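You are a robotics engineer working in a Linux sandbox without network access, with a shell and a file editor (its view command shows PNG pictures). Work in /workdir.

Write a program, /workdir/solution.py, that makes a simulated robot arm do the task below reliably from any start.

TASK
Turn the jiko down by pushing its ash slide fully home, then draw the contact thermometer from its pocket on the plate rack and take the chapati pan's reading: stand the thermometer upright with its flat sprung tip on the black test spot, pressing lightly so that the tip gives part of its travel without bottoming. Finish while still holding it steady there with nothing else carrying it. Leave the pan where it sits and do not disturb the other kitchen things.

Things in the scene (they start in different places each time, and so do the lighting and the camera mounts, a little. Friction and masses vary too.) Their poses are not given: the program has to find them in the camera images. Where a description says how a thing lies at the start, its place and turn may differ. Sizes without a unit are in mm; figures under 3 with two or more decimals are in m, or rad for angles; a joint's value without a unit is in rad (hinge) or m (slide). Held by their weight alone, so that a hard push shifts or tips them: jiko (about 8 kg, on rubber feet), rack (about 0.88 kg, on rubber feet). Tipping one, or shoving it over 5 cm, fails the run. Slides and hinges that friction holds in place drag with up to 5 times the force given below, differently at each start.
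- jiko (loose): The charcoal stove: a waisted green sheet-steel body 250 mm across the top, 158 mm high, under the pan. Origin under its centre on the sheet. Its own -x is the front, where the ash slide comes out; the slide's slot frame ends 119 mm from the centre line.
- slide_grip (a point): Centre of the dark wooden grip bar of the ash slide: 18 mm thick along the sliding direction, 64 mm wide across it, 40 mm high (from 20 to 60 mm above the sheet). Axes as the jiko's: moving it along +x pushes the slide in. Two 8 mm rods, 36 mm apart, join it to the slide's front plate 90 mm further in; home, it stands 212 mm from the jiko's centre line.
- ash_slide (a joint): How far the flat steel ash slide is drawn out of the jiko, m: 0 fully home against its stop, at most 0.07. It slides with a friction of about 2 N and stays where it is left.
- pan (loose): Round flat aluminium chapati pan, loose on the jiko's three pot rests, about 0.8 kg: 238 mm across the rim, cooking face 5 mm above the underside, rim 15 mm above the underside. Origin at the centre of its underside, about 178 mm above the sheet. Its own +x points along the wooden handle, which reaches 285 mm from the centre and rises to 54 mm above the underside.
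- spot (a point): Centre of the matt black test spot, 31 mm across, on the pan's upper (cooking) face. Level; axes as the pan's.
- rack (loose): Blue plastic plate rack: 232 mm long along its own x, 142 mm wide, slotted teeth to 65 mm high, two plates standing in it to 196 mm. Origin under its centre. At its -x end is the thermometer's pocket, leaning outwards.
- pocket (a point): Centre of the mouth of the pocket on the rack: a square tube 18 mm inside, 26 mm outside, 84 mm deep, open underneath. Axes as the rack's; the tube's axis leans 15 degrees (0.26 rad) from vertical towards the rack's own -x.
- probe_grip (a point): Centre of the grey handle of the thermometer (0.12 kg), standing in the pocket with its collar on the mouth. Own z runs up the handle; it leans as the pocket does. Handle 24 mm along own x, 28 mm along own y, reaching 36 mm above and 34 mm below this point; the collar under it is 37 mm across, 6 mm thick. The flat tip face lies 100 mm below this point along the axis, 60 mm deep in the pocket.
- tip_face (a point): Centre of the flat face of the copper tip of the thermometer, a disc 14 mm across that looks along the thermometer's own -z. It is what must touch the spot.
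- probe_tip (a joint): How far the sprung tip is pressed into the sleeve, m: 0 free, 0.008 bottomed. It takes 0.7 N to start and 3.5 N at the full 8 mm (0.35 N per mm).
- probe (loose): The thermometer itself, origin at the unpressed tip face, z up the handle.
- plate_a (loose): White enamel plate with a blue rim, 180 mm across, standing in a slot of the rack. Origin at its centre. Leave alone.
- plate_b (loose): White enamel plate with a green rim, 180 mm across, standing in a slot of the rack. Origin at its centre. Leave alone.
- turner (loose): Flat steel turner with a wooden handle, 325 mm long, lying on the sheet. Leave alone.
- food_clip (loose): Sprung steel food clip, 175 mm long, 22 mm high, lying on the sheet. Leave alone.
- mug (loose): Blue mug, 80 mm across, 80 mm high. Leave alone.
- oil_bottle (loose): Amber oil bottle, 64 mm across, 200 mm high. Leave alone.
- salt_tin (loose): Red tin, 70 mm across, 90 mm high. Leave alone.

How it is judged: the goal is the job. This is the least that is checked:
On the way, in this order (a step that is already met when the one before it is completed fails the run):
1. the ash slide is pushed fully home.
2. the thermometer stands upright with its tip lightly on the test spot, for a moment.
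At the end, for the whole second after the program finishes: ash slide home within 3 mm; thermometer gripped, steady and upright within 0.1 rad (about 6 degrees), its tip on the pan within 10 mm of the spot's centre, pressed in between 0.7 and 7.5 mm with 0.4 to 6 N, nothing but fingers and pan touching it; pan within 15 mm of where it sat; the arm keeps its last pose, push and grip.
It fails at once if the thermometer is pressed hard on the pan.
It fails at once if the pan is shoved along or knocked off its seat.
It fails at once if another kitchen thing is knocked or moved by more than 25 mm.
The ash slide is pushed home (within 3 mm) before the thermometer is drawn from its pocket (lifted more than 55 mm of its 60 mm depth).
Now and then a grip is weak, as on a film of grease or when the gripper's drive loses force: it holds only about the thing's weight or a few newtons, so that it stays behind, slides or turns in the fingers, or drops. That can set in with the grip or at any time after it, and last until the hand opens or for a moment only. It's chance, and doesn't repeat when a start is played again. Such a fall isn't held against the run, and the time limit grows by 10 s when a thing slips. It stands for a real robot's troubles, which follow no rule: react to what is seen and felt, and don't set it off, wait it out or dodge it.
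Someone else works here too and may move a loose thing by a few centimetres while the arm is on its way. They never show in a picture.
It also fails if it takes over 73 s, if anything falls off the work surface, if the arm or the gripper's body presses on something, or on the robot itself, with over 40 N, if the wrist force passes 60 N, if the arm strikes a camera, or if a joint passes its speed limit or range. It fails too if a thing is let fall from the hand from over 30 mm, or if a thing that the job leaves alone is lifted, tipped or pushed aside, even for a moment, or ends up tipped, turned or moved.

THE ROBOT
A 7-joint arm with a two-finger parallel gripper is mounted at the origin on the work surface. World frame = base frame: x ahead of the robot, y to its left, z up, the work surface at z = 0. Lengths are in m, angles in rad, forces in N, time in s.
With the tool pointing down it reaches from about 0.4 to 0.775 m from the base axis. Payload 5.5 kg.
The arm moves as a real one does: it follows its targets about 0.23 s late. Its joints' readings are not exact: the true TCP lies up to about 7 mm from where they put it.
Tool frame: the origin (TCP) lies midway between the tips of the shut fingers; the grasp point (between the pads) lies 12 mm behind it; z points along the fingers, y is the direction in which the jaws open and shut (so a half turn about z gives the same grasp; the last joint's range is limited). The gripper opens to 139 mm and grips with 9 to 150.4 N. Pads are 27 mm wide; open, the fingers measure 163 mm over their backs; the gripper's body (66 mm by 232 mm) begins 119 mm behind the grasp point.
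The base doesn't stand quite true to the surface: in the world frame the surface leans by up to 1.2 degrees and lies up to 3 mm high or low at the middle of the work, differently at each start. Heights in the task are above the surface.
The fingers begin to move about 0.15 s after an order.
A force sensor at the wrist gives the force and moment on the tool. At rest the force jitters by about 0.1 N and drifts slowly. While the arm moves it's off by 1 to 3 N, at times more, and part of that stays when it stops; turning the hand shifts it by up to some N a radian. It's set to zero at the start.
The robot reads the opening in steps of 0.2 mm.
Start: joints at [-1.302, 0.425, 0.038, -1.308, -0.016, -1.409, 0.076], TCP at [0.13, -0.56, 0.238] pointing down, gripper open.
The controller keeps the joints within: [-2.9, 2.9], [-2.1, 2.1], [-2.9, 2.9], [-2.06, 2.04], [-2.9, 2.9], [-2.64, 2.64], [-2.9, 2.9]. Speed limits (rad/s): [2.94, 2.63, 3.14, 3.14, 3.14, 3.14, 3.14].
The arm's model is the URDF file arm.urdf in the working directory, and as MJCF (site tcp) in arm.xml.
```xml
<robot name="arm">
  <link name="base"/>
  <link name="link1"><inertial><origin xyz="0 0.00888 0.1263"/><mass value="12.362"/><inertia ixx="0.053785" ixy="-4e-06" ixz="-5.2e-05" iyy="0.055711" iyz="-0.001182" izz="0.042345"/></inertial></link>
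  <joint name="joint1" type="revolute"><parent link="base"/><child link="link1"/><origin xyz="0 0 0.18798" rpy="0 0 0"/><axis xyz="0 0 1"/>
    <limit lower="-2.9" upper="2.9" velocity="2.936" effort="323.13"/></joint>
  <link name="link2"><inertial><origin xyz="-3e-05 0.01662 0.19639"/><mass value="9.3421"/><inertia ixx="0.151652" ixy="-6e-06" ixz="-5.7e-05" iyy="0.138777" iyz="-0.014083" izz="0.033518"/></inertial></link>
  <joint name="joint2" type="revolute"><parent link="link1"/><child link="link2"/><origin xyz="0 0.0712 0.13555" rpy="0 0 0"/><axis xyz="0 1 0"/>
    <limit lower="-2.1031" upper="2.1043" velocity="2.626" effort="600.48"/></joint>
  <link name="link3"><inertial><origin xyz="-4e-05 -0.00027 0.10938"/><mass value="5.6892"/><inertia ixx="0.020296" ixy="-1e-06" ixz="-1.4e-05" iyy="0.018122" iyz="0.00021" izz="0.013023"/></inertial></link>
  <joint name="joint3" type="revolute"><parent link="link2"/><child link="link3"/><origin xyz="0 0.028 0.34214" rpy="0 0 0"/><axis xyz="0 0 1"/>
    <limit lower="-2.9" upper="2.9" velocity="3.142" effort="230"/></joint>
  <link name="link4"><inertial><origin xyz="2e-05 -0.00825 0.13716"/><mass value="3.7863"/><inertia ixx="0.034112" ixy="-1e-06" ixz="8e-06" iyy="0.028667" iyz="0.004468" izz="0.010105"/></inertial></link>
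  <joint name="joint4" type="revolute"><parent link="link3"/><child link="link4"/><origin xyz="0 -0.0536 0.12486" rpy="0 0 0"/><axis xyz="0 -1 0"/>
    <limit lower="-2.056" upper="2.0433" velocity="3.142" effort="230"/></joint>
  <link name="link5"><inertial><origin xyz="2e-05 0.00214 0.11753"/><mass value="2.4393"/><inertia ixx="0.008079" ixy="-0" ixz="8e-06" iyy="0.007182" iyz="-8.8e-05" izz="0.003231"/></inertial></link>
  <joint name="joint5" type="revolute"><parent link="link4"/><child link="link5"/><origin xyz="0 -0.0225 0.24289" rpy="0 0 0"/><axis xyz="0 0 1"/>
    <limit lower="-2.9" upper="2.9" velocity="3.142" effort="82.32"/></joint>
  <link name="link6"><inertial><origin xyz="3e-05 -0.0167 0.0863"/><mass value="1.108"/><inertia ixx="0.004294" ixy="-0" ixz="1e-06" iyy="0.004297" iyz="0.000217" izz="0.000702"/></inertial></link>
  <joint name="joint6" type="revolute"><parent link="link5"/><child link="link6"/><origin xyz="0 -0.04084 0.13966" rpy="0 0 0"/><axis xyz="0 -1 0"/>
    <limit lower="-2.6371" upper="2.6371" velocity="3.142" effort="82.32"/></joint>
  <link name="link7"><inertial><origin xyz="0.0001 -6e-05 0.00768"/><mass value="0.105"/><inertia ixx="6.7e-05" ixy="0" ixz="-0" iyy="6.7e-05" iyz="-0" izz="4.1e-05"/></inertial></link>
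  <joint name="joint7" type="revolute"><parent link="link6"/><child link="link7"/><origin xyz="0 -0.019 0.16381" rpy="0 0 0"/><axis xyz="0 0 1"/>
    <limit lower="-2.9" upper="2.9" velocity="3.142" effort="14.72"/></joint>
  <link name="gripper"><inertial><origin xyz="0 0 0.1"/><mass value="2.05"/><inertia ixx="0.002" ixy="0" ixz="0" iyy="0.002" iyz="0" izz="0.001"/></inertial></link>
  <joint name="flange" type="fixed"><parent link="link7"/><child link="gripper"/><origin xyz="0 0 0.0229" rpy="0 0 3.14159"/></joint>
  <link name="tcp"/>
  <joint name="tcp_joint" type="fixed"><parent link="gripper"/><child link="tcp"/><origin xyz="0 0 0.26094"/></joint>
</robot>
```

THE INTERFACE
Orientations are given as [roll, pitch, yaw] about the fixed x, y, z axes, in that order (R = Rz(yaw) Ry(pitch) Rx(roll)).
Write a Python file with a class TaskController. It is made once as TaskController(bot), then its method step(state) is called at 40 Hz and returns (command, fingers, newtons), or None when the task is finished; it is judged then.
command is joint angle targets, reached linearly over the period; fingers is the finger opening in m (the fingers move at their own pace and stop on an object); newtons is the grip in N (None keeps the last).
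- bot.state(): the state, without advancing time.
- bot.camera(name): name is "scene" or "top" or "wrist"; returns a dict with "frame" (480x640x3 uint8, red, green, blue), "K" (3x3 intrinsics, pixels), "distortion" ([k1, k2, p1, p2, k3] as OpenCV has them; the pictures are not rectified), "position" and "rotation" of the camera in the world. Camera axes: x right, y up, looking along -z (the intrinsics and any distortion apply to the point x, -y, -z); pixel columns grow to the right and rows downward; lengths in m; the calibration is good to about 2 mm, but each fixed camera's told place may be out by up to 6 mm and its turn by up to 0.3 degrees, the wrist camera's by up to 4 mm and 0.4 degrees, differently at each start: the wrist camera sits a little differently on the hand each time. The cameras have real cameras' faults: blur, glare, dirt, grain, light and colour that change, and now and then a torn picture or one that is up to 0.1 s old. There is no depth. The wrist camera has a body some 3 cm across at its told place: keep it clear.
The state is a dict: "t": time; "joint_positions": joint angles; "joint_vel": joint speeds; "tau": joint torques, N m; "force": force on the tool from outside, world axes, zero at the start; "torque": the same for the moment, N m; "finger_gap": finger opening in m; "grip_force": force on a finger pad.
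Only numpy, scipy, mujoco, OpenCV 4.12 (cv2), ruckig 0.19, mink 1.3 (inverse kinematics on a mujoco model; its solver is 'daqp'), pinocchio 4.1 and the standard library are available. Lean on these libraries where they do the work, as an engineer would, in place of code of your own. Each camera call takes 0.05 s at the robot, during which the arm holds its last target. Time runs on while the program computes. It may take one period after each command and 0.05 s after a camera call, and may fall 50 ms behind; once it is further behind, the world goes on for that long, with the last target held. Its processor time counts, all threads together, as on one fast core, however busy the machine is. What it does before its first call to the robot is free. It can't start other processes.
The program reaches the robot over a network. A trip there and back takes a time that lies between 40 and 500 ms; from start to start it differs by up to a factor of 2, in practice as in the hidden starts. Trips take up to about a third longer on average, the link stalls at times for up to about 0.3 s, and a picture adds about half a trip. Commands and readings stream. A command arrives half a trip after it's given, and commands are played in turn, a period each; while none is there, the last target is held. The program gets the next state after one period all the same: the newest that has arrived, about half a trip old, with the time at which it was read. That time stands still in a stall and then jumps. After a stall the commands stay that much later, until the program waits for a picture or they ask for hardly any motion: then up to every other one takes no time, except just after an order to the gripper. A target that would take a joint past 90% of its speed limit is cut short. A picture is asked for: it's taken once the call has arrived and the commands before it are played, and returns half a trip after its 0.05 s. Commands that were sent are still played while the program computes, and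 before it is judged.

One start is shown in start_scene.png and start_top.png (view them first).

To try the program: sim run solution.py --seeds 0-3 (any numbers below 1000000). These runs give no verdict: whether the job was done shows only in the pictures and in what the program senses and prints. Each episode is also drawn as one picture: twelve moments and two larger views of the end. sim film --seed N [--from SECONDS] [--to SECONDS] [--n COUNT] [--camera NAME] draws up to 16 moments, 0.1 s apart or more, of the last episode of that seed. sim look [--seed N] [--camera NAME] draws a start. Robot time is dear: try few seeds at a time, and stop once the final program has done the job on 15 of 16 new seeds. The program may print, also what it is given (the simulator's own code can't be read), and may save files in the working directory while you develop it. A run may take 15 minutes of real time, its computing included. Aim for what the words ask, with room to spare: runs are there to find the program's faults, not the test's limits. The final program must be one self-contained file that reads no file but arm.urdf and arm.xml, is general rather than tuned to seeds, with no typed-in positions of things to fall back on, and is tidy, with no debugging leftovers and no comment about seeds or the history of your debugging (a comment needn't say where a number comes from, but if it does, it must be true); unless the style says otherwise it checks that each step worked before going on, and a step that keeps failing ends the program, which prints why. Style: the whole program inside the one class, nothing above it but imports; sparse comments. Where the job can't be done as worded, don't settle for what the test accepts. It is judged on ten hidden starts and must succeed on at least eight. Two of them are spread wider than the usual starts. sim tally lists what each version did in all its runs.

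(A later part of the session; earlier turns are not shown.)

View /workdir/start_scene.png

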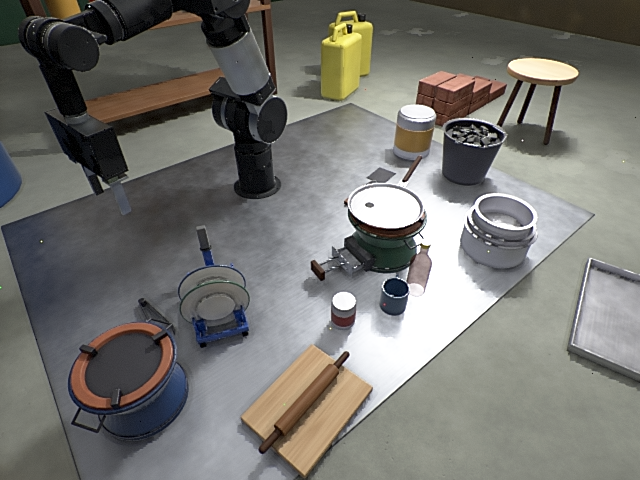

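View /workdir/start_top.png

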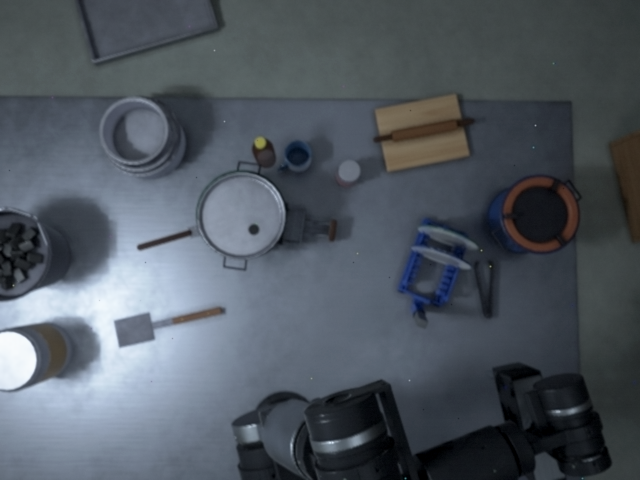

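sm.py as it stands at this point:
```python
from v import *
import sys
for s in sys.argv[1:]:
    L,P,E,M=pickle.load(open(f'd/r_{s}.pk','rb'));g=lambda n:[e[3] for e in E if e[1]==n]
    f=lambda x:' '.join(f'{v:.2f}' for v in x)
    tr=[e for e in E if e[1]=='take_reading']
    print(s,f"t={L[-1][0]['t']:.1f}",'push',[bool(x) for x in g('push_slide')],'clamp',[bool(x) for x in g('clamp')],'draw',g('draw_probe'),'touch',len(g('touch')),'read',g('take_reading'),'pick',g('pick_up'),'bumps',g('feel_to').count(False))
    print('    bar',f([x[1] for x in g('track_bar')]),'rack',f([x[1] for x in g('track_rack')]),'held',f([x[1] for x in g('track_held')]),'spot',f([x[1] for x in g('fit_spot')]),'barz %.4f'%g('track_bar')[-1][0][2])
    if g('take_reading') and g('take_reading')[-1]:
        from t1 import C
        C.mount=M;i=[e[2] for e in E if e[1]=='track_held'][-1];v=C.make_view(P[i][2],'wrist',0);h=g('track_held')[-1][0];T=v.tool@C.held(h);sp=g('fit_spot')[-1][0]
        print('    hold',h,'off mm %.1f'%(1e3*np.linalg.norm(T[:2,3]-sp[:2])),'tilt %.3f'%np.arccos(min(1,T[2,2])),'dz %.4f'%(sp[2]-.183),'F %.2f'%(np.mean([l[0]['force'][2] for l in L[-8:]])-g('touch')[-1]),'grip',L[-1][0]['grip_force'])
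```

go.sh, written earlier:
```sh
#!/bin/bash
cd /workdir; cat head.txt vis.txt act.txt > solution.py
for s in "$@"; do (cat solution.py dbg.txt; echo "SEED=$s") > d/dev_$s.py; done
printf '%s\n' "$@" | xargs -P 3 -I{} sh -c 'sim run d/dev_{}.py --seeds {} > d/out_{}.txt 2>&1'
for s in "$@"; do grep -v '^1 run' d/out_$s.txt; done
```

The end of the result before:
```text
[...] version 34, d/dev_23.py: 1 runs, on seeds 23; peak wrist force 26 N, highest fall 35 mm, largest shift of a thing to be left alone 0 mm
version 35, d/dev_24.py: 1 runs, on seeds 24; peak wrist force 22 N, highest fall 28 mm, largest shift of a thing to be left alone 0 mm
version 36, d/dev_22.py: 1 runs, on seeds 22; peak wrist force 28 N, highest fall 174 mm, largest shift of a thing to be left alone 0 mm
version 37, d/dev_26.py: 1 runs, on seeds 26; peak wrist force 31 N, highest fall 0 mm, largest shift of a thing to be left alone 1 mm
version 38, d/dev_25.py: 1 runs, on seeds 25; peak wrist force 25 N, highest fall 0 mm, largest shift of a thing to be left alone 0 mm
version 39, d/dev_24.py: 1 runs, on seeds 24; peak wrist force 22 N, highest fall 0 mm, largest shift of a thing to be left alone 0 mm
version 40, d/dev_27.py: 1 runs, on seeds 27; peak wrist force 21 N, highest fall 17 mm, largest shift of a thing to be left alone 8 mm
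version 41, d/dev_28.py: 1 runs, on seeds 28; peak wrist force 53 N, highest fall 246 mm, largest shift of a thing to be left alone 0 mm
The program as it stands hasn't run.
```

```bash
cd /workdir && sed -n 294,600p solution.py
```

```bash
cd /workdir && sed -n 600,870p solution.py
```

```bash
cd /workdir && sed -i "s/'%.2f'%q/q/" t3.py; cat t3.py; ./go.sh 24 28 27:-5; python3 sm.py 24 28 27
```

```text
        """Correct the wrist camera's told place from where it sees the fingers."""
        def place(view, shift):
            back = np.eye(4)
            back[:3, 3] = -view.told[:3, :3] @ shift
            return [(shape, back @ T) for shape, T in self.fingers(view)]

        earlier, self.mount_fix = self.mount_fix, np.eye(4)
        span = np.arange(-0.007, 0.0071, 0.001)
        shifts = self.grid(span, span, [0])
        score = 0
        for view in views:
            things = self.fingers(view)
            for (_, T), edges in zip(things, self.visible_edges(view, things)):
                poses = self.pose(*(-shifts @ view.told[:3, :3].T).T) @ T
                score = score + self.edge_score(view, poses, *edges)
        shift, quality = self.fit(views, place, shifts[score.argmax()], np.full(3, 0.002),
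                                  (2.5, 2), np.zeros(3))
        self.mount_fix = self.pose(*shift) if quality > 0.25 else earlier

    def overhead(self, view, centre, half, step, z):
        """The picture's brightness on a level square grid, and the grid's points."""
        span = np.arange(-half, half + step / 2, step)
        points = self.grid(centre[0] + span, centre[1] + span, [z]).reshape(len(span), len(span), 3)
        return self.sample(self.feature(view, "light"), self.project(view, points)), points

    @staticmethod
    def spot_map(light, step):
        """How much darker a spot-sized disc is than the darkest part of its surround."""
        size = int(round(0.012 / step)) | 1
        ring = np.zeros((2 * int(round(0.025 / step)) + 1,) * 2, np.uint8)
        cv2.circle(ring, (len(ring) // 2,) * 2, len(ring) // 2, 1)
        smooth = cv2.blur(light, (size, size))
        core = cv2.getStructuringElement(cv2.MORPH_ELLIPSE, (size, size))
        return cv2.erode(smooth, ring) - cv2.dilate(smooth, core)

    def find_pan(self, views):
        """Centre of the pan: a circle of the rim's size with a dark spot in it."""
        step = 0.004
        u, v = np.mgrid[-34:35, -34:35] * step
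        ring = np.exp(-((np.hypot(u, v) - 0.117) / 0.005) ** 2)
        kernel = ring / ring.sum() * np.exp(2j * np.arctan2(v, u))
        score = 0
        for view in views:
            light, points = self.overhead(view, (0.5, 0), 0.64, step, self.FACE_Z + 0.008)
            gu, gv = np.gradient(light)
            turn = (gu + 1j * gv) ** 2 / (gu ** 2 + gv ** 2 + 0.03 ** 2)
            score = score + cv2.filter2D(turn.real.copy(), -1, kernel.real)
            score = score + cv2.filter2D(turn.imag.copy(), -1, kernel.imag)
            spot = np.clip(self.spot_map(light, step), 0, 0.3)
            score = score + cv2.dilate(spot, np.ones((33, 33), np.uint8))
        radius = np.hypot(points[..., 0], points[..., 1])
        score[(radius < 0.3) | (radius > 0.88)] = 0
        centre = points.reshape(-1, 3)[score.argmax()]
        centre, _ = self.fit(views, lambda _, x: [(self.rim, self.pose(*x))],
                             [*centre[:2], self.FACE_Z], np.array([0.01, 0.01, 0.003]), (3, 2))
        return centre, score.max() / len(views)

    def track_pan(self, view, bar):
        """Centre of the pan, which lies ahead of the bar."""
        ahead, side = self.grid(self.BAR_HOME + np.arange(-0.02, 0.09, 0.002), np.linspace(-0.024, 0.024, 13)).T
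        poses = self.pose(*bar) @ self.pose(ahead, side, self.FACE_Z)
        edges = self.visible_edges(view, [(self.rim, poses[len(poses) // 2])])[0]
        return poses[self.edge_score(view, poses, *edges).argmax(), :3, 3]

    def find_spot(self, view, near, half):
        step = 0.002
        light, points = self.overhead(view, near, half + 0.03, step, near[2])
        points = points.reshape(-1, 3)
        score = self.spot_map(light, step).ravel() * (np.linalg.norm(points - near, axis=1) < half)
        spot, quality = self.fit_spot(view, points[score.argmax()])
        return spot, quality * (score.max() > 0.03)

    def fit_spot(self, view, near):
        """The spot's centre at the given height; its size is left free because glare shrinks it."""
        x, quality = self.fit(
            [view], lambda _, x: [(self.disc, self.pose(*x[:2], near[2]) @ np.diag([x[2], x[2], 1, 1]))],
            [*near[:2], 1], np.array([0.01, 0.01, 0.05]), (4, 3, 2))
        return np.r_[x[:2], near[2]], quality * (0.7 < x[2] < 1.2)

    def bar_score(self, view, places):
        inside = self.grid([-0.004, 0.004], np.linspace(-0.025, 0.025, 5), [0.04, 0.055])
        outside = np.r_[self.grid([-0.04, 0.035], [-0.025, 0, 0.025], [0.05]),
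                        self.grid([-0.01, 0, 0.01], [-0.055, 0.055], [0.05])]
        return self.colour_score(view, "brown", self.pose(*places.T), inside, outside)

    def find_bars(self, views, pan):
        """Likely places (x, y, z, yaw) of the slide's bar around the jiko, best first."""
        yaws = np.radians(np.arange(-180, 180, 1.5))
        yaw, out = self.grid(yaws, self.BAR_HOME + np.arange(-0.005, 0.085, 0.005)).T
        places = np.c_[pan[0] - out * np.cos(yaw), pan[1] - out * np.sin(yaw), 0 * yaw, yaw]
        radius = np.hypot(places[:, 0], places[:, 1])
        score = sum(self.bar_score(view, places) for view in views) * ((radius > 0.35) & (radius < 0.8))
        span = np.linspace(-0.016, 0.016, 9)
        found = []
        for _ in range(5):
            best = places[score.argmax()]
            score[np.cos(yaw - best[3]) > 0.99] = -1
            nearby = best + self.grid(span, span, [0], [-0.05, 0.05])
            merit = 0
            for view in views:
                edges = self.visible_edges(view, [(self.slide, self.pose(*best))])[0]
                if len(edges[0]):
                    merit += np.max(self.edge_score(view, self.pose(*nearby.T), *edges)
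                                    + 0.3 * np.minimum(self.bar_score(view, nearby), 0.4))
            found.append((merit, best))
        return [best for _, best in sorted(found, key=lambda f: -f[0])]

    def track_bar(self, view, near):
        span = np.arange(-0.06, 0.061, 0.004)
        places = near + self.grid(span, span, [0], np.linspace(-0.2, 0.2, 5))
        score = self.bar_score(view, places)
        places = places[np.argsort(-score)[:200]]
        edges = self.visible_edges(view, [(self.slide, self.pose(*places[0]))])[0]
        if not len(edges[0]) or score.max() < 0.05:
            return near, 0.0
        best = places[self.edge_score(view, self.pose(*places.T), *edges).argmax()]
        span = np.linspace(-0.006, 0.006, 9)
        places = best + self.grid(span, span, [0], np.linspace(-0.075, 0.075, 7))
        best = places[self.edge_score(view, self.pose(*places.T), *edges).argmax()]
        return self.fit([view], lambda _, x: [(self.slide, self.pose(*x))],
                        best, np.array([0.01, 0.01, 0.003, 0.1]), (3, 2, 2))

    def slide_travel(self, view, bar, rough):
        """How far the slide is out, from its plate to the dark top of the slot's frame."""
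        travels = np.clip(rough + np.arange(-0.025, 0.025, 0.001), 0, 0.072)
        across = np.linspace(-0.055, 0.055, 5)
        score = self.colour_score(view, "light", self.pose(*bar) @ self.pose(0.093 + travels),
                                  self.grid([-0.002, -0.004], across, [0.07]),
                                  self.grid([0.002, 0.005, 0.008], across, [0.07]))
        return travels[score.argmax()] if score.max() > 0.1 else rough

    def rack_score(self, view, places):
        inside = np.r_[self.grid(np.linspace(0.07, 0.15, 5), [-0.064, -0.05, 0.05, 0.064], [0.045]),
                       self.grid([0.052], np.linspace(-0.06, 0.06, 7), [0.035]),
                       self.grid([0.025, 0.032, 0.04], [-0.006, 0.006], [0.055]),
                       self.grid([0.225, 0.265], [-0.06, 0.06], [0.045])]
        outside = np.r_[self.grid(np.linspace(0.08, 0.15, 4), [-0.09, -0.018, 0.018, 0.09], [0.04]),
                        self.grid([0, 0.025], [-0.06, -0.038, 0.038, 0.06], [0.05]),
                        self.grid([-0.04], [-0.02, 0, 0.02], [0.09])]
        return self.colour_score(view, "blue", self.pose(*places.T), inside, outside)

    def find_rack(self, view):
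        """The rack's place, as pocketed() takes it, trying every blue place within reach as its pocket."""
        points = self.grid(np.arange(0, 0.85, 0.01), np.arange(-0.8, 0.8, 0.01), [0.06])
        blue = self.sample(self.feature(view, "blue"), self.project(view, points)[None])[0]
        blue[np.hypot(points[:, 0], points[:, 1]) > 0.85] = 0
        x, y, _ = points[np.argsort(-blue)[:min(600, 1 + (blue > 0.4).sum())]].T
        i, yaw = self.grid(range(len(x)), np.radians(np.arange(-180, 180, 10))).T
        i = i.astype(int)
        places = np.c_[x[i] - 0.04 * np.cos(yaw), y[i] - 0.04 * np.sin(yaw), 0 * yaw, yaw]
        best = places[self.rack_score(view, places).argmax()]
        span = np.linspace(-0.012, 0.012, 9)
        places = best + self.grid(span, span, [0], np.linspace(-0.12, 0.12, 9))
        score = self.rack_score(view, places)
        return np.r_[places[score.argmax()], 0, 0], score.max()

    def pocketed(self, x):
        """Pose of the thermometer in a rack at x[:4], leaning by x[4:] more than the pocket."""
        return self.pose(*x[:4]) @ self.mouth @ self.pose(0, 0, 0, 0, *x[4:]) @ self.pose(z=-0.06)

    def track_rack(self, view, near):
        """The rack and the thermometer in it; the quality is that of the thermometer's fit."""
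        best = np.array(near[:4])
        for shift, turn, count in ((0.063, 0.24, 19), (0.006, 0.06, 7)):
            span = np.linspace(-shift, shift, count)
            places = best + self.grid(span, span, [0], np.linspace(-turn, turn, 7))
            score = self.rack_score(view, places)
            best = places[score.argmax()]
        span = np.linspace(-0.008, 0.008, 11)
        places = best + self.grid(span, span, [-0.005, 0, 0.005], [0])
        poses = self.pose(*places.T) @ self.mouth @ self.pose(z=-0.06)
        edges = self.visible_edges(view, [(self.probe_top, poses[len(poses) // 2])])[0]
        if not len(edges[0]) or score.max() < 0.3:
            return near, 0.0
        score = self.edge_score(view, poses, *edges) + 0.5 * self.probe_score(view, poses, None)
        best = places[score.argmax()]
        places = best + self.grid([0], [0], [0], np.linspace(-0.12, 0.12, 49))
        rails = [self.grid(np.linspace(0.075, 0.155, 9), [-y, y], [0.07]) for y in (0.067, 0.075)]
        best = places[self.colour_score(view, "blue", self.pose(*places.T), *rails).argmax()]
        x, _ = self.fit_rack([view], np.r_[best, 0, 0])
        _, quality = self.fit([view], lambda _, x: [(self.probe_top, self.pocketed(x))],
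                              x, np.full(6, 1e-4), (2,))
        return x, quality

    def fit_rack(self, views, guess):
        return self.fit(
            views, lambda _, x: [(self.probe_top, self.pocketed(x)), (self.rack, self.pose(*x[:4]))],
            guess, np.array([0.01, 0.01, 0.002, 0.1, 0.01, 0.02]), (3, 2), np.r_[guess[:2], 0, guess[3], 0, 0])

    def find_bottle(self, view):
        """Top of the oil bottle, by its yellow cap, or None."""
        points = self.grid(np.arange(0.1, 1.0, 0.006), np.arange(-0.5, 0.5, 0.006), [0.2])
        turn = np.linspace(0, 2 * np.pi, 8, False)
        ring = np.c_[np.cos(turn), np.sin(turn), 0 * turn]
        score = self.colour_score(view, "yellow", self.pose(*points.T), 0.007 * ring[::2], 0.028 * ring)
        return points[score.argmax()] if score.max() > 0.25 else None

    def held(self, x):
        """The thermometer in the tool frame: shifted and turned between the pads, then slid down."""
        ahead, side, pitch, slid = x
        return self.FLIP @ self.pose(ahead, side, 0.012, 0, pitch) @ self.pose(z=-0.1 - slid)

    def probe_score(self, view, poses, tip=0.0):
        """Evidence for the dark collar and copper tip, for poses whose +x side faces the camera."""
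        collar = self.grid([0.015, 0.0175], [-0.005, 0, 0.005], [0.065])
        handle = self.grid([0.012], [-0.006, 0.006], [0.076, 0.082])
        score = np.clip(-self.colour_score(view, "light", poses, collar, handle), -0.3, 0.3)
        if tip is not None:
            copper = self.grid([0.0065], [-0.003, 0, 0.003], [tip + 0.002, tip + 0.005])
            around = self.grid([0.007], [-0.003, 0.003], [tip - 0.008, tip + 0.016])
            score += 0.5 * self.colour_score(view, "brown", poses, copper, around)
        return score

    def track_held(self, view, near, seated=False, pressed=False):
        """Where the thermometer sits in the fingers; seated in its pocket it can only slide."""
        shape, tip = (self.pressed_probe, 0.004) if pressed else (self.probe, 0.0)
        if seated:
            shape, tip = self.probe_top, None

        def refine(changes):
            poses = view.tool @ self.held((near + changes).T)
            edges = self.visible_edges(view, [(shape, poses[0])])[0]
            if not len(edges[0]):
                return near, 0.0
            score = self.probe_score(view, poses, tip) + self.edge_score(view, poses, *edges)
            change = changes[np.argmax(score - np.abs(changes) @ penalty)]
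            return self.fit([view], lambda v, x: [(shape, v.tool @ self.held(x))], near + change,
                            np.array([0.0004, 0.001, 0.003 if seated else 0.05, 0.01]), (3, 2),
                            near + change * [0, 0, 1, 1])

        penalty = [10, 0, 0.2, 2]
        turns = [0] if seated else np.arange(-0.6, 0.3 - near[2], 0.03)
        changes = self.grid([0, -0.003, 0.003], [0], turns, np.arange(-0.021, 0.06 - near[3], 0.0015))
        score = self.probe_score(view, view.tool @ self.held((near + changes).T), tip)
        score -= np.abs(changes) @ penalty
        moved = refine(changes[np.argsort(-score)[:150]])
        still = refine(changes[np.all(np.abs(changes) < [0.001, 1, 0.04, 0.004], axis=1)])
        return moved if score.max() > 0.1 and moved[1] > max(still[1] + 0.08, 0.38) else still

    def lying(self, x):
        """The thermometer on its side: grip point x[:3], tip towards yaw x[3] and raised by x[4]."""
        return self.pose(*x[:4], -np.pi / 2 - x[4]) @ self.pose(z=-0.1)

    def fallen_score(self, view, places):
        poses = self.lying(places.T)
        above = SimpleNamespace(**{**vars(view), "told": self.pose(0.04, 0, 0.4), "tool": None})
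        points, tangents = self.visible_edges(above, [(self.probe, self.lying(np.zeros(5)))])[0]
        copper = self.colour_score(view, "brown", poses, self.grid([0.003], [-0.003, 0.003], [0.001, 0.003]),
                                   [[0, 0, -0.012], [0, 0.018, 0.002], [0, -0.018, 0.002], [0.007, 0, 0.02]])
        collar = -self.colour_score(view, "light", poses, self.grid([0.014], [-0.009, 0, 0.009], [0.063]),
                                    self.grid([0.01], [-0.004, 0.004], [0.048, 0.08, 0.09]))
        grey = self.project(view, self.apply(poses, self.grid([0.008], [0], np.linspace(0.025, 0.125, 8))))
        tinted = sum(self.sample(self.feature(view, kind), grey).mean(1) for kind in ("brown", "blue"))
        return (self.edge_score(view, poses, points[::3], tangents[::3])
                + 0.5 * np.minimum(copper, 0.3) + np.clip(collar, -0.2, 0.15) - tinted)

    def find_fallen(self, view, near, within):
        """The thermometer on the sheet or the pan, trying each copper fleck as its tip."""
        brown = self.feature(view, "brown")
        fleck = (cv2.GaussianBlur(brown, (0, 0), 1.5) - cv2.GaussianBlur(brown, (0, 0), 6))[:318]
        rows, columns = np.nonzero((fleck == cv2.dilate(fleck, np.ones((9, 9)))) & (fleck > 0.02))
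        order = np.argsort(-fleck[rows, columns])
        eye = self.eye(view)
        rays = np.c_[columns, rows, np.ones(len(rows))][order] @ np.linalg.inv(view.K).T
        rays = rays * [1, -1, -1] @ eye[:3, :3].T
        low, high = [eye[:3, 3] + rays * (self.sheet_z + z - eye[2, 3]) / rays[:, 2:]
                     for z in (0.018, self.FACE_Z + 0.02)]
        from_pan = np.linalg.norm(high[:, :2] - self.pan[:2], axis=1)
        tips = np.r_[high[from_pan < 0.17], low[from_pan > 0.12]]
        tips = tips[np.linalg.norm(tips[:, :2] - near, axis=1) < within][:80]
        if not len(tips):
            return None, 0.0
        i, yaw = self.grid(range(len(tips)), np.linspace(-np.pi, np.pi, 90, False)).T
        grips = tips[i.astype(int)] - 0.098 * np.c_[np.cos(yaw), np.sin(yaw), 0 * yaw]
        places = np.c_[grips, yaw, 0 * yaw]
        span = np.linspace(-0.004, 0.004, 5)
        nearby = self.grid(span, span, [0], [-0.03, 0, 0.03], [0])
        places = np.vstack([p + nearby for p in places[np.argsort(-self.fallen_score(view, places))[:16]]])
        score = self.fallen_score(view, places)
        place, quality = self.fit_fallen([view], places[score.argmax()])
        return place, score.max() * (quality > 0.25)

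    def fit_fallen(self, views, guess):
        return self.fit(views, lambda _, x: [(self.probe, self.lying(x))], guess,
                        np.array([0.01, 0.01, 0.003, 0.1, 0.05]), (3, 2))

    # ---------- moving ----------
    # A hand pose is (x, y, z, yaw, pitch, roll), with no pitch or roll when pointing down.

    def hand(self):
        self.reading.update(self.state["joint_positions"])
        return self.reading.get_transform_frame_to_world("tcp", "site").as_matrix()

    def hand_pose(self, T):
        return np.r_[T[:3, 3], Rotation.from_matrix((T @ self.FLIP)[:3, :3]).as_euler("ZYX")]

    def force(self, count=3):
        return np.mean(list(self.forces)[-count:], 0)

    def command(self, goal):
        self.goal = goal
        self.hand_task.set_target(mink.SE3.from_matrix(self.pose(*goal) @ self.FLIP))
        velocity = mink.solve_ik(self.target, [self.hand_task, self.elbow_task], self.DT, "daqp",
                                 1e-6, limits=self.limits)
        self.target.integrate_inplace(velocity, self.DT)

    @staticmethod
```

```text
    @staticmethod
    def unwind(goal):
        """The same pose with its yaw within half a turn of the arm's bearing."""
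        bearing = np.arctan2(goal[1], goal[0])
        return np.r_[goal[:3], bearing + (goal[3] - bearing + np.pi) % (2 * np.pi) - np.pi, goal[4:]]

    def move(self, goal, speed=0.45, accel=1.0, stop=None):
        """Straight to a hand pose or position; returns False if stop() cut the move short."""
        start, goal = self.goal, self.unwind(np.r_[goal, self.goal[len(goal):]])
        length = max(np.linalg.norm((goal - start)[:3]), 0.25 * np.linalg.norm((goal - start)[3:]), 1e-5)
        order, path = ruckig.InputParameter(1), ruckig.Trajectory(1)
        order.target_position = [length]
        order.max_velocity, order.max_acceleration, order.max_jerk = [speed], [accel], [8 * accel]
        ruckig.Ruckig(1).calculate(order, path)
        for t in np.arange(0, path.duration, self.DT) + self.DT:
            self.command(start + (goal - start) * path.at_time(min(t, path.duration))[0][0] / length)
            yield
            if stop and stop():
                return False
        return True

    def feel_to(self, goal, speed, limit=9.0, accel=1.0):
        """A move that backs off and returns False if the hand meets something."""
        start, rest = self.goal, self.force(6)

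        def bumped():
            return np.linalg.norm(self.force(2) - rest) > limit

        if (yield from self.move(goal, speed, accel, bumped)) and (yield from self.settle(stop=bumped)):
            return True
        self.command(np.r_[self.hand()[:3, 3], self.goal[3:]])
        yield from self.move(start, 0.1)
        yield from self.settle()
        return False

    def rise(self, z):
        yield from self.move([*self.goal[:2], max(z, self.goal[2])])

    def wait(self, seconds):
        end = self.state["t"] + seconds
        while self.state["t"] < end:
            self.command(self.goal)
            yield

    def settle(self, within=0.0015, stop=None):
        for _ in range(60):
            self.command(self.goal)
            yield
            if stop and stop():
                return False
            if np.abs(self.hand() - self.pose(*self.goal) @ self.FLIP)[:3].max() < within:
                break
        return True

    def set_fingers(self, gap, grip):
        self.gap, self.grip = gap, grip
        gaps = deque(maxlen=4)
        yield from self.wait(0.45)
        while len(gaps) < 4 or np.ptp(gaps) > 0.0007:
            yield from self.wait(0.02)
            gaps.append(self.state["finger_gap"])

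    def strain(self, T):
        """How far a tool pose lies beyond the arm's comfortable range (0 inside it)."""
        wrist = T[:3, 3] - 0.448 * T[:3, 2]
        stretch = np.linalg.norm(wrist - 0.324 * self.UP)
        twist = np.arccos(np.cos(self.hand_pose(T)[3] - np.arctan2(wrist[1], wrist[0])))
        return max(0.48 - stretch, stretch - 0.81, 0.1 * (twist - 2.5), 0)

    # ---------- looking ----------

    def look(self, name="wrist"):
        shot = self.bot.camera(name)
        if name == "wrist" and self.mount is None:
            self.mount = np.linalg.inv(self.hand()) @ self.pose(*shot["position"], *shot["rotation"][::-1])
        self.view = self.make_view(shot, name, self.state["finger_gap"])
        yield
        return self.view

    def observe(self, track, least=0.25):
        """Apply track to fresh wrist pictures until one fits; returns the estimate or None."""
        for _ in range(3):
            view = yield from self.look()
            estimate, quality = track(view)
            if quality > least:
                return estimate
        return None

    def survey(self):
        for least in (0.6, 0.55, 0.5, 0.4, 0.35):
            views = [(yield from self.look("top")), (yield from self.look("scene"))]
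            self.pan, pan_score = self.find_pan(views)
            self.rack_place, rack_score = self.find_rack(views[0])
            if min(pan_score, rack_score) > least:
                self.bottle = self.find_bottle(views[0])
                self.spot, seen = self.find_spot(views[0], np.r_[self.pan[:2], self.FACE_Z], 0.09)
                if not seen:
                    self.spot = np.r_[self.pan[:2], self.FACE_Z]
                return self.find_bars(views, self.pan)
            yield from self.wait(0.3)
        raise self.Failed("the pan or the rack is not to be seen")

    # ---------- keeping clear ----------

    def obstacles(self):
        """Points on the rack, plates, jiko, pan and bottle."""
        turn = np.linspace(0, 2 * np.pi, 24, False)
        circle = np.c_[np.cos(turn), np.sin(turn), 0 * turn]
        rack = [[x, 0, 0.106] + 0.09 * circle[:, ::-1] for x in (0.17, 0.2, 0.23, 0.26)]
        rack += [self.grid(np.arange(0.05, 0.29, 0.02), [-0.07, 0.07], [0.02, 0.07]),
                 self.grid([-0.013, 0.02, 0.05], [-0.013, 0.013], [0.03, 0.065, 0.1])]
        if self.in_pocket:
            rack.append(self.grid([-0.035, -0.005], [-0.015, 0.015], [0.14, 0.16, 0.18]))
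        points = [self.apply(self.pose(*self.rack_place[:4]), np.vstack(rack))]
        points += [[*self.pan[:2], z] + r * circle
                   for z, r in ((0.02, 0.115), (0.08, 0.1), (0.13, 0.12), (0.158, 0.13), (0.19, 0.12))]
        if self.bottle is not None:
            points += [[*self.bottle[:2], z] + r * circle[::2]
                       for z, r in ((0.2, 0.016), (0.17, 0.02), (0.14, 0.032), (0.08, 0.032), (0.02, 0.032))]
        return np.vstack(points)

    def room(self, hands, points, gap):
        """For each hand pose, the distance from the points to the fingers, body, camera and wrist."""
        local = self.apply(np.linalg.inv(hands), points)
        room = np.inf
        for centre, half in (([0, 0, 0.065], [0.014, gap / 2 + 0.012, 0.065]),
                             ([0, 0, 0.196], [0.033, 0.116, 0.065]),
                             ([0.06, 0, 0.25], [0.04, 0.03, 0.025]),
                             ([0, 0, 0.39], [0.07, 0.09, 0.13])):
            outside = np.abs(local - centre) - half
            distance = np.linalg.norm(np.maximum(outside, 0), axis=2) + np.minimum(outside.max(2), 0)
            room = np.minimum(room, distance.min(1, initial=1))
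        return room

    def reachable(self, *goals):
        """Whether the arm can follow straight moves through these hand poses."""
        saved, goal = self.target.q.copy(), self.goal
        start, miss = goal, 0.0
        for end in map(self.unwind, goals):
            steps = 60 * np.linalg.norm((end - start)[:3]) + 25 * np.abs(end - start)[3:].max()
            for step in np.linspace(start, end, 3 + int(steps)):
                self.command(step)
            for _ in range(4):
                self.command(end)
            start, miss = end, max(miss, np.abs(self.hand_task.compute_error(self.target)).max())
        self.target.update(saved)
        self.goal = goal
        return miss < 0.003

    # ---------- the ash slide ----------

    def plan_push(self, bar, travel):
        """Hand pose behind the bar, in the slide's frame, that keeps clear of tall things."""
        side, yaw, pitch, roll = self.grid([0, -0.012, 0.012], [0, -0.3, 0.3], [0.1, 0.16, 0.22],
                                           [0, -0.15, 0.15, -0.3, 0.3]).T
        options = self.pose(-0.034, side, 0.036, yaw, pitch, roll)
        points = self.obstacles()
        room = np.min([self.room(self.pose(*bar) @ self.pose(ahead) @ options, points, 0)
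                       for ahead in np.linspace(0, travel + 0.01, 3)], 0).clip(max=0.035)
        cost = 0.2 * np.abs(side) + 0.015 * (np.abs(yaw) + np.abs(roll) + np.abs(pitch - 0.16)) - room
        return options[cost.argmin()] @ self.FLIP

    def sight_slide(self, near):
        """Look at the slide from above, and again at the things around it; returns the bar or None."""
        ahead = np.array([np.cos(near[3]), np.sin(near[3])])
        yield from self.move([*(near[:2] + 0.02 * ahead), self.TRAVEL_Z, near[3], 0, 0])
        yield from self.settle()
        bar = yield from self.observe(lambda view: self.track_bar(view, near), 0.3)
        if bar is not None:
            self.pan = self.track_pan(self.view, bar)
            top = yield from self.look("top")
            (rack, score), bottle = self.find_rack(top), self.find_bottle(top)
            self.rack_place = rack if score > 0.8 else self.rack_place
            self.bottle = self.bottle if bottle is None else bottle
        return bar

    def push_slide(self, bar):
        """Come down behind the bar and push; True if a hard stop is felt where home should be."""
        travel = np.linalg.norm(self.pan[:2] - bar[:2]) - self.BAR_HOME
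        behind = self.plan_push(bar, travel)
        for height, speed in ((0.055, 0.3), (0.0, 0.08)):
            goal = self.hand_pose(self.pose(z=height) @ self.pose(*bar) @ behind)
            if height:
                yield from self.move([*goal[:2], self.goal[2], *goal[3:]])
            if not (yield from self.feel_to(goal, speed)):
                return False
            was, bar = bar, (yield from self.observe(lambda view: self.track_bar(view, bar), 0.2))
            if bar is None or np.linalg.norm(bar[:2] - was[:2]) > 0.012:
                return False
            if height:
                travel = self.slide_travel(self.view, bar, travel)
        self.sheet_z, self.slide_yaw = np.clip(bar[2], -0.01, 0.01), bar[3]
        ahead = np.array([np.cos(bar[3]), np.sin(bar[3]), 0])
        home = self.goal[:3] + (travel + 0.009) * ahead
        rest = self.force(6)

        def blocked():
            return (rest - self.force()) @ ahead > 14

        if travel > 0.01:
            yield from self.move(home - 0.016 * ahead, 0.035, stop=blocked)
        yield from self.move(home + 0.03 * ahead, 0.01, stop=blocked)
        end = self.hand()[:3, 3]
        self.command(np.r_[end, self.goal[3:]])
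        yield from self.move(end - 0.008 * ahead, 0.1)
        yield from self.wait(0.15)
        peak = np.sort((rest - np.array(self.forces)) @ ahead)[-3]
        return peak > 16 and abs((end - home) @ ahead) < 0.018

    def close_slide(self, candidates):
        self.gap = 0.0
        for _ in range(4):
            bar = None
            while bar is None:
                if not candidates:
                    raise self.Failed("the ash slide is not to be seen")
                bar = yield from self.sight_slide(candidates.pop(0))
            home = yield from self.push_slide(bar)
            yield from self.rise(self.TRAVEL_Z)
            if home:
                return
            candidates.insert(0, bar)
        raise self.Failed("the ash slide does not go home")

    # ---------- drawing the thermometer ----------

    def lost(self):
        return not 0.018 < self.state["finger_gap"] < 0.042

    def firm(self):
        return not self.lost() and self.state["grip_force"] > 30

    def clamp(self, hold):
        """Close gently on the handle, then tighten; returns whether the grip is firm."""
        if self.gap > 0.04:
            yield from self.set_fingers(0.04, 12)
        yield from self.set_fingers(0.0, 12)
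        self.grip = 50.0
        self.grasped = self.hold = np.array(hold)
        for _ in range(30):
            yield from self.wait(0.02)
            if self.firm():
                return True
        return False

    def check_hold(self, **how):
        """Measure the thermometer in the fingers; returns how far its tip has shifted, or None."""
        if self.lost():
            return None
        near = np.r_[self.grasped[:2], self.hold[2:]]
        hold = yield from self.observe(lambda view: self.track_held(view, near, **how), 0.3)
        if hold is None:
            return None
        shift = np.linalg.norm((self.held(hold) - self.held(self.hold))[:3, 3])
        self.hold = hold
        self.view.blockers = [(self.probe, self.view.tool @ self.held(hold))]
        return shift

    def sight_rack(self, views):
        """Update the rack's place from a new picture and the views before it; returns how far it moved."""
        found = yield from self.observe(lambda view: self.track_rack(view, self.rack_place), 0.4)
        if found is None:
            return None
        if abs(self.view.gap - self.gap) < 0.002:
            self.finger_views = self.finger_views[-2:] + [self.view]
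            self.calibrate_wrist(self.finger_views)
        moved = np.linalg.norm(found[:2] - self.rack_place[:2])
        if moved > 0.008:
            views.clear()
        views.append(self.view)
        self.rack_place = self.fit_rack(views[-3:], found)[0]
```

```text
from sh import *
import glob
for f in sorted(glob.glob('d/r_*.pk')):
    s=int(f[4:-3]);L,P,E=load(s);V=[view(P,E,i) for i in range(3)];q=C.calibrate_wrist(V[:1]);pan,a=C.find_pan(V[1:]);b=C.find_bars(V[1:],pan);t=[e[3][0] for e in E if e[1]=='track_bar'][0]
    print(s,q,C.mount_fix[:3,3]-E[0][4][:3,3],'pan %.2f'%a,'rack %.2f'%C.find_rack(V[1])[1],[int(1e3*np.linalg.norm(x[:2]-t[:2])) for x in b[:2]],C.find_bottle(V[1]))
seed 24: ran (39.57 s, 0.6 s of it while the program computed)
  peaks (forces smoothed over 0.04 s; joint_speed as a share of its limit): {'wrist_N': 22.44, 'joint_speed': 0.33}
  printed:
    Reading taken: 0.6 mm off centre, tilt 0.015 rad, 2.1 N
seed 24 drawn, picture: /workdir/pics/film_61_24.png
seed 28: ran (39.48 s, 0.41 s of it while the program computed)
  peaks (forces smoothed over 0.04 s; joint_speed as a share of its limit): {'wrist_N': 23.82, 'joint_speed': 0.42}
  printed:
    Reading taken: 1.3 mm off centre, tilt 0.001 rad, 2.4 N
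seed 28 drawn, picture: /workdir/pics/film_60_28.png
seed 27: ran (41.85 s, 0.6 s of it while the program computed)
  peaks (forces smoothed over 0.04 s; joint_speed as a share of its limit): {'wrist_N': 20.51, 'joint_speed': 0.35}
  printed:
    The thermometer slipped on the pan
    Reading taken: 4.9 mm off centre, tilt 0.005 rad, 2.0 N
seed 27 drawn, picture: /workdir/pics/film_59_27.png
24 t=37.5 push [True] clamp [True] draw [True] touch 1 read [True] pick [] bumps 0
    bar 0.66 0.66 0.62 rack 0.81 0.80 0.71 held 0.53 0.27 0.30 0.40 spot 0.99 0.99 0.93 barz 0.0009
    hold [-0.     -0.     -0.2782 -0.0035] off mm 0.6 tilt 0.015 dz 0.0098 F 2.09 grip 49.839360807091
28 t=37.5 push [True] clamp [True] draw [True] touch 1 read [True] pick [] bumps 0
    bar 0.65 0.56 0.50 rack 0.72 0.67 0.67 held 0.40 0.49 0.31 spot 0.99 0.98 0.96 barz -0.0001
    hold [-0.      0.0001 -0.2841 -0.0043] off mm 1.3 tilt 0.001 dz 0.0057 F 2.38 grip 49.97387945652008
27 t=40.1 push [True] clamp [True, True] draw [True] touch 2 read [True] pick [] bumps 0
    bar 0.66 0.57 0.64 rack 0.72 0.74 0.75 held 0.51 0.59 0.50 0.58 0.61 spot 0.99 0.99 0.99 0.98 barz -0.0006
    hold [-0.0001  0.0006 -0.2916 -0.0026] off mm 4.9 tilt 0.005 dz 0.0119 F 2.03 grip 49.99987721443176
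```

```bash
cd /workdir && python3 t3.py; awk 'length>115{print FILENAME": "FNR": "length}' solution.py; python3 -m pyflakes solution.py 2>&1 | head; grep -n '#' solution.py
```

View /workdir/pics/film_59_27.png

```text
0 None [-0.  0. -0.] pan 0.97 rack 0.94 [13, 449] [ 0.79  -0.164  0.2  ]
1 None [0. 0. 0.] pan 0.89 rack 0.98 [2, 495] [ 0.79  -0.074  0.2  ]
10 None [ 0.      0.0001 -0.0002] pan 0.98 rack 0.94 [3, 337] [ 0.82  -0.068  0.2  ]
11 None [-0.001  -0.0004 -0.0026] pan 0.97 rack 0.90 [11, 366] [0.808 0.082 0.2  ]
12 None [0. 0. 0.] pan 0.87 rack 0.94 [3, 298] [ 0.748 -0.038  0.2  ]
13 None [ 0. -0. -0.] pan 1.05 rack 0.91 [4, 161] [ 0.82  -0.134  0.2  ]
14 None [-0. -0.  0.] pan 1.01 rack 0.95 [7, 383] [0.748 0.1   0.2  ]
15 None [ 0. -0. -0.] pan 0.98 rack 0.96 [11, 184] [0.742 0.028 0.2  ]
16 None [-0.  0.  0.] pan 0.93 rack 0.95 [8, 36] [ 0.79 -0.2   0.2 ]
17 None [0. 0. 0.] pan 1.09 rack 0.98 [8, 32] [ 0.742 -0.056  0.2  ]
18 None [-0.  0. -0.] pan 0.99 rack 1.00 [1, 271] [0.784 0.07  0.2  ]
19 None [0. 0. 0.] pan 1.02 rack 0.95 [0, 37] [ 0.796 -0.188  0.2  ]
2 None [-0.      0.     -0.0001] pan 0.92 rack 0.97 [4, 36] [ 0.772 -0.188  0.2  ]
20 None [0. 0. 0.] pan 0.97 rack 0.94 [16, 27] [ 0.73  -0.194  0.2  ]
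21 None [0. 0. 0.] pan 1.02 rack 0.97 [5, 44] [ 0.778 -0.17   0.2  ]
22 None [0. 0. 0.] pan 1.01 rack 0.93 [9, 154] [ 0.796 -0.026  0.2  ]
23 None [-0.  0. -0.] pan 1.02 rack 0.95 [4, 355] [0.808 0.04  0.2  ]
24 None [0. 0. 0.] pan 1.08 rack 0.97 [5, 33] [ 0.802 -0.068  0.2  ]
25 None [0. 0. 0.] pan 0.94 rack 0.90 [7, 37] [ 0.766 -0.17   0.2  ]
26 None [ 0. -0. -0.] pan 0.95 rack 1.00 [7, 482] [ 0.778 -0.056  0.2  ]
27 None [0. 0. 0.] pan 0.95 rack 0.99 [11, 238] [ 0.79  -0.158  0.2  ]
28 None [0. 0. 0.] pan 1.07 rack 0.98 [6, 35] [ 0.826 -0.122  0.2  ]
3 None [0. 0. 0.] pan 1.02 rack 0.94 [13, 31] [0.802 0.094 0.2  ]
4 None [ 0. -0. -0.] pan 0.95 rack 0.94 [5, 165] [0.832 0.01  0.2  ]
5 None [-0. -0. -0.] pan 0.98 rack 0.94 [11, 31] [ 0.802 -0.08   0.2  ]
6 None [-0. -0. -0.] pan 1.02 rack 0.90 [8, 397] [ 0.772 -0.134  0.2  ]
7 None [-0.      0.     -0.0001] pan 0.98 rack 0.97 [6, 39] [0.808 0.046 0.2  ]
8 None [ 0.  0. -0.] pan 1.04 rack 0.95 [11, 409] [ 0.76  -0.026  0.2  ]
9 None [-0. -0. -0.] pan 0.92 rack 0.93 [7, 40] [ 0.802 -0.188  0.2  ]
34:        model.jnt_range[3, 1] = -0.3  # keeps the elbow off its straight singularity
65:    # ---------- geometry ----------
127:        # The rack's frame has its origin on the sheet under the pocket's mouth.
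134:        # The slide's frame has its origin on the sheet under the bar.
142:    # ---------- pictures ----------
251:        slope /= np.minimum(level, 2 * (265 - level)) + 20  # contrast fades towards black and white
291:    # ---------- finding things ----------
580:    # ---------- moving ----------
581:    # A hand pose is (x, y, z, yaw, pitch, roll), with no pitch or roll when pointing down.
669:    # ---------- looking ----------
702:    # ---------- keeping clear ----------
749:    # ---------- the ash slide ----------
824:    # ---------- drawing the thermometer ----------
921:    # ---------- a fallen thermometer ----------
949:        # The lowest corner of the fingers stays 6 mm above what the handle lies on.
1023:    # ---------- the reading ----------
```

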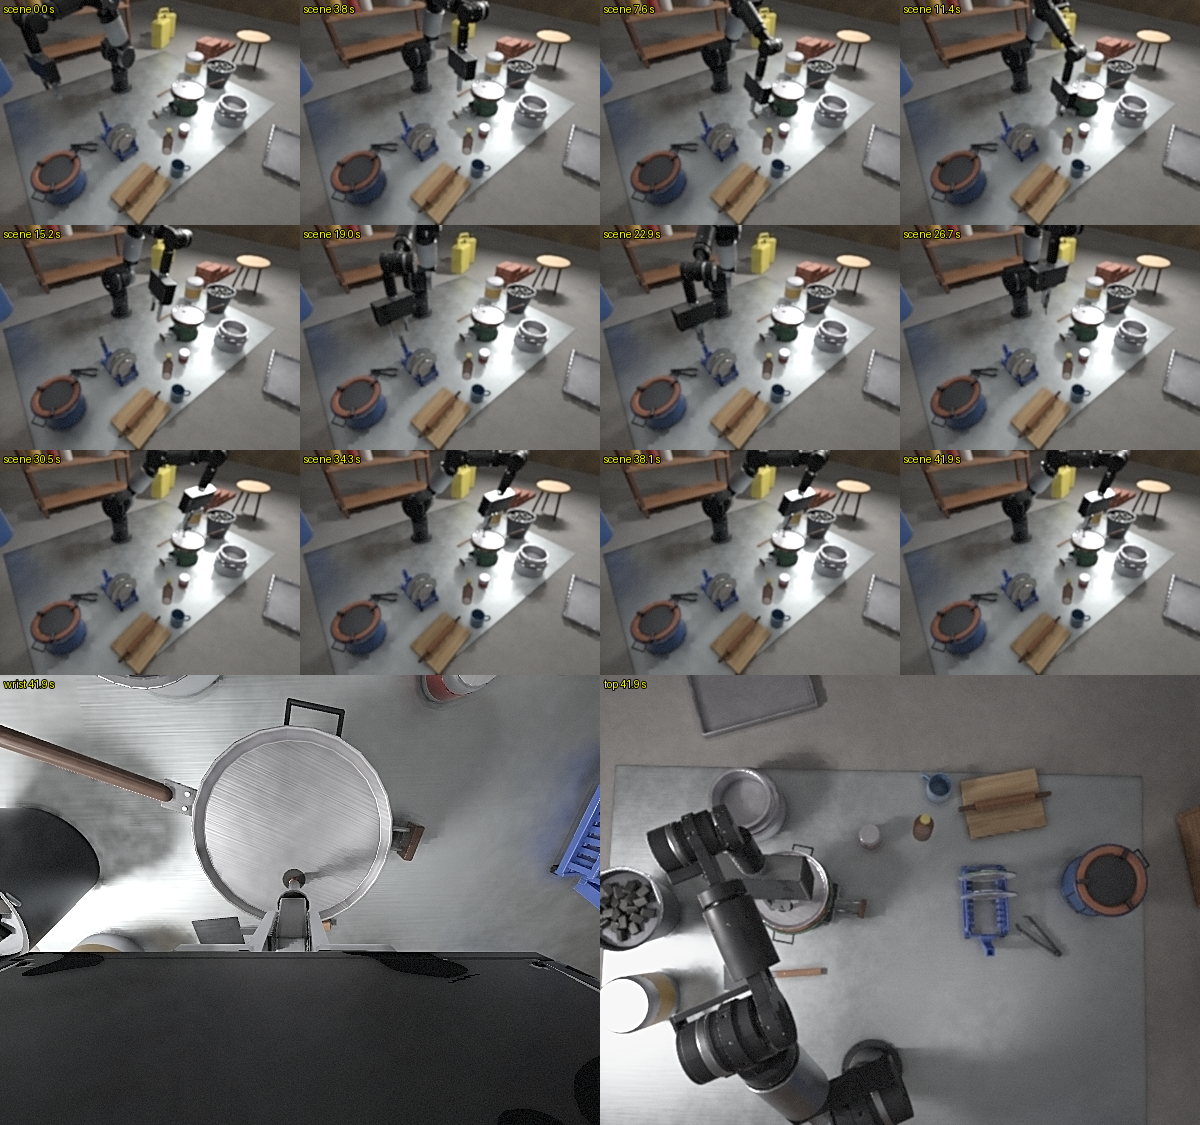

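```bash
cd /workdir && md5sum solution.py && printf '%s\n' 100 101 102 103 | xargs -P 2 -I{} sh -c 'sim run solution.py --seeds {} > d/fin_{}.txt 2>&1'; cat d/fin_10[0-3].txt
```

```text
2bc20d81b53c1b1125f33e972f798367  solution.py
seed 100: ran (38.07 s, 0.47 s of it while the program computed)
  peaks (forces smoothed over 0.04 s; joint_speed as a share of its limit): {'wrist_N': 22.93, 'joint_speed': 0.52}
  printed:
    Reading taken: 0.4 mm off centre, tilt 0.001 rad, 2.3 N
seed 100 drawn, picture: /workdir/pics/film_62_100.png
1 run
seed 101: ran (39.01 s, 0.44 s of it while the program computed)
  peaks (forces smoothed over 0.04 s; joint_speed as a share of its limit): {'wrist_N': 23.19, 'joint_speed': 0.37}
  printed:
    Reading taken: 2.5 mm off centre, tilt 0.002 rad, 2.2 N
seed 101 drawn, picture: /workdir/pics/film_63_101.png
1 run
seed 102: stopped at 73.00 s: out of time (73.0 s, 0.65 s of it while the program computed)
  peaks (forces smoothed over 0.04 s; joint_speed as a share of its limit): {'wrist_N': 29.62, 'joint_speed': 0.45}
seed 102 drawn, picture: /workdir/pics/film_64_102.png
1 run
seed 103: ran (40.0 s, 0.4 s of it while the program computed)
  peaks (forces smoothed over 0.04 s; joint_speed as a share of its limit): {'wrist_N': 27.01, 'joint_speed': 0.51}
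  printed:
    Reading taken: 1.0 mm off centre, tilt 0.009 rad, 2.2 N
seed 103 drawn, picture: /workdir/pics/film_65_103.png
1 run
```

View /workdir/pics/film_64_102.png

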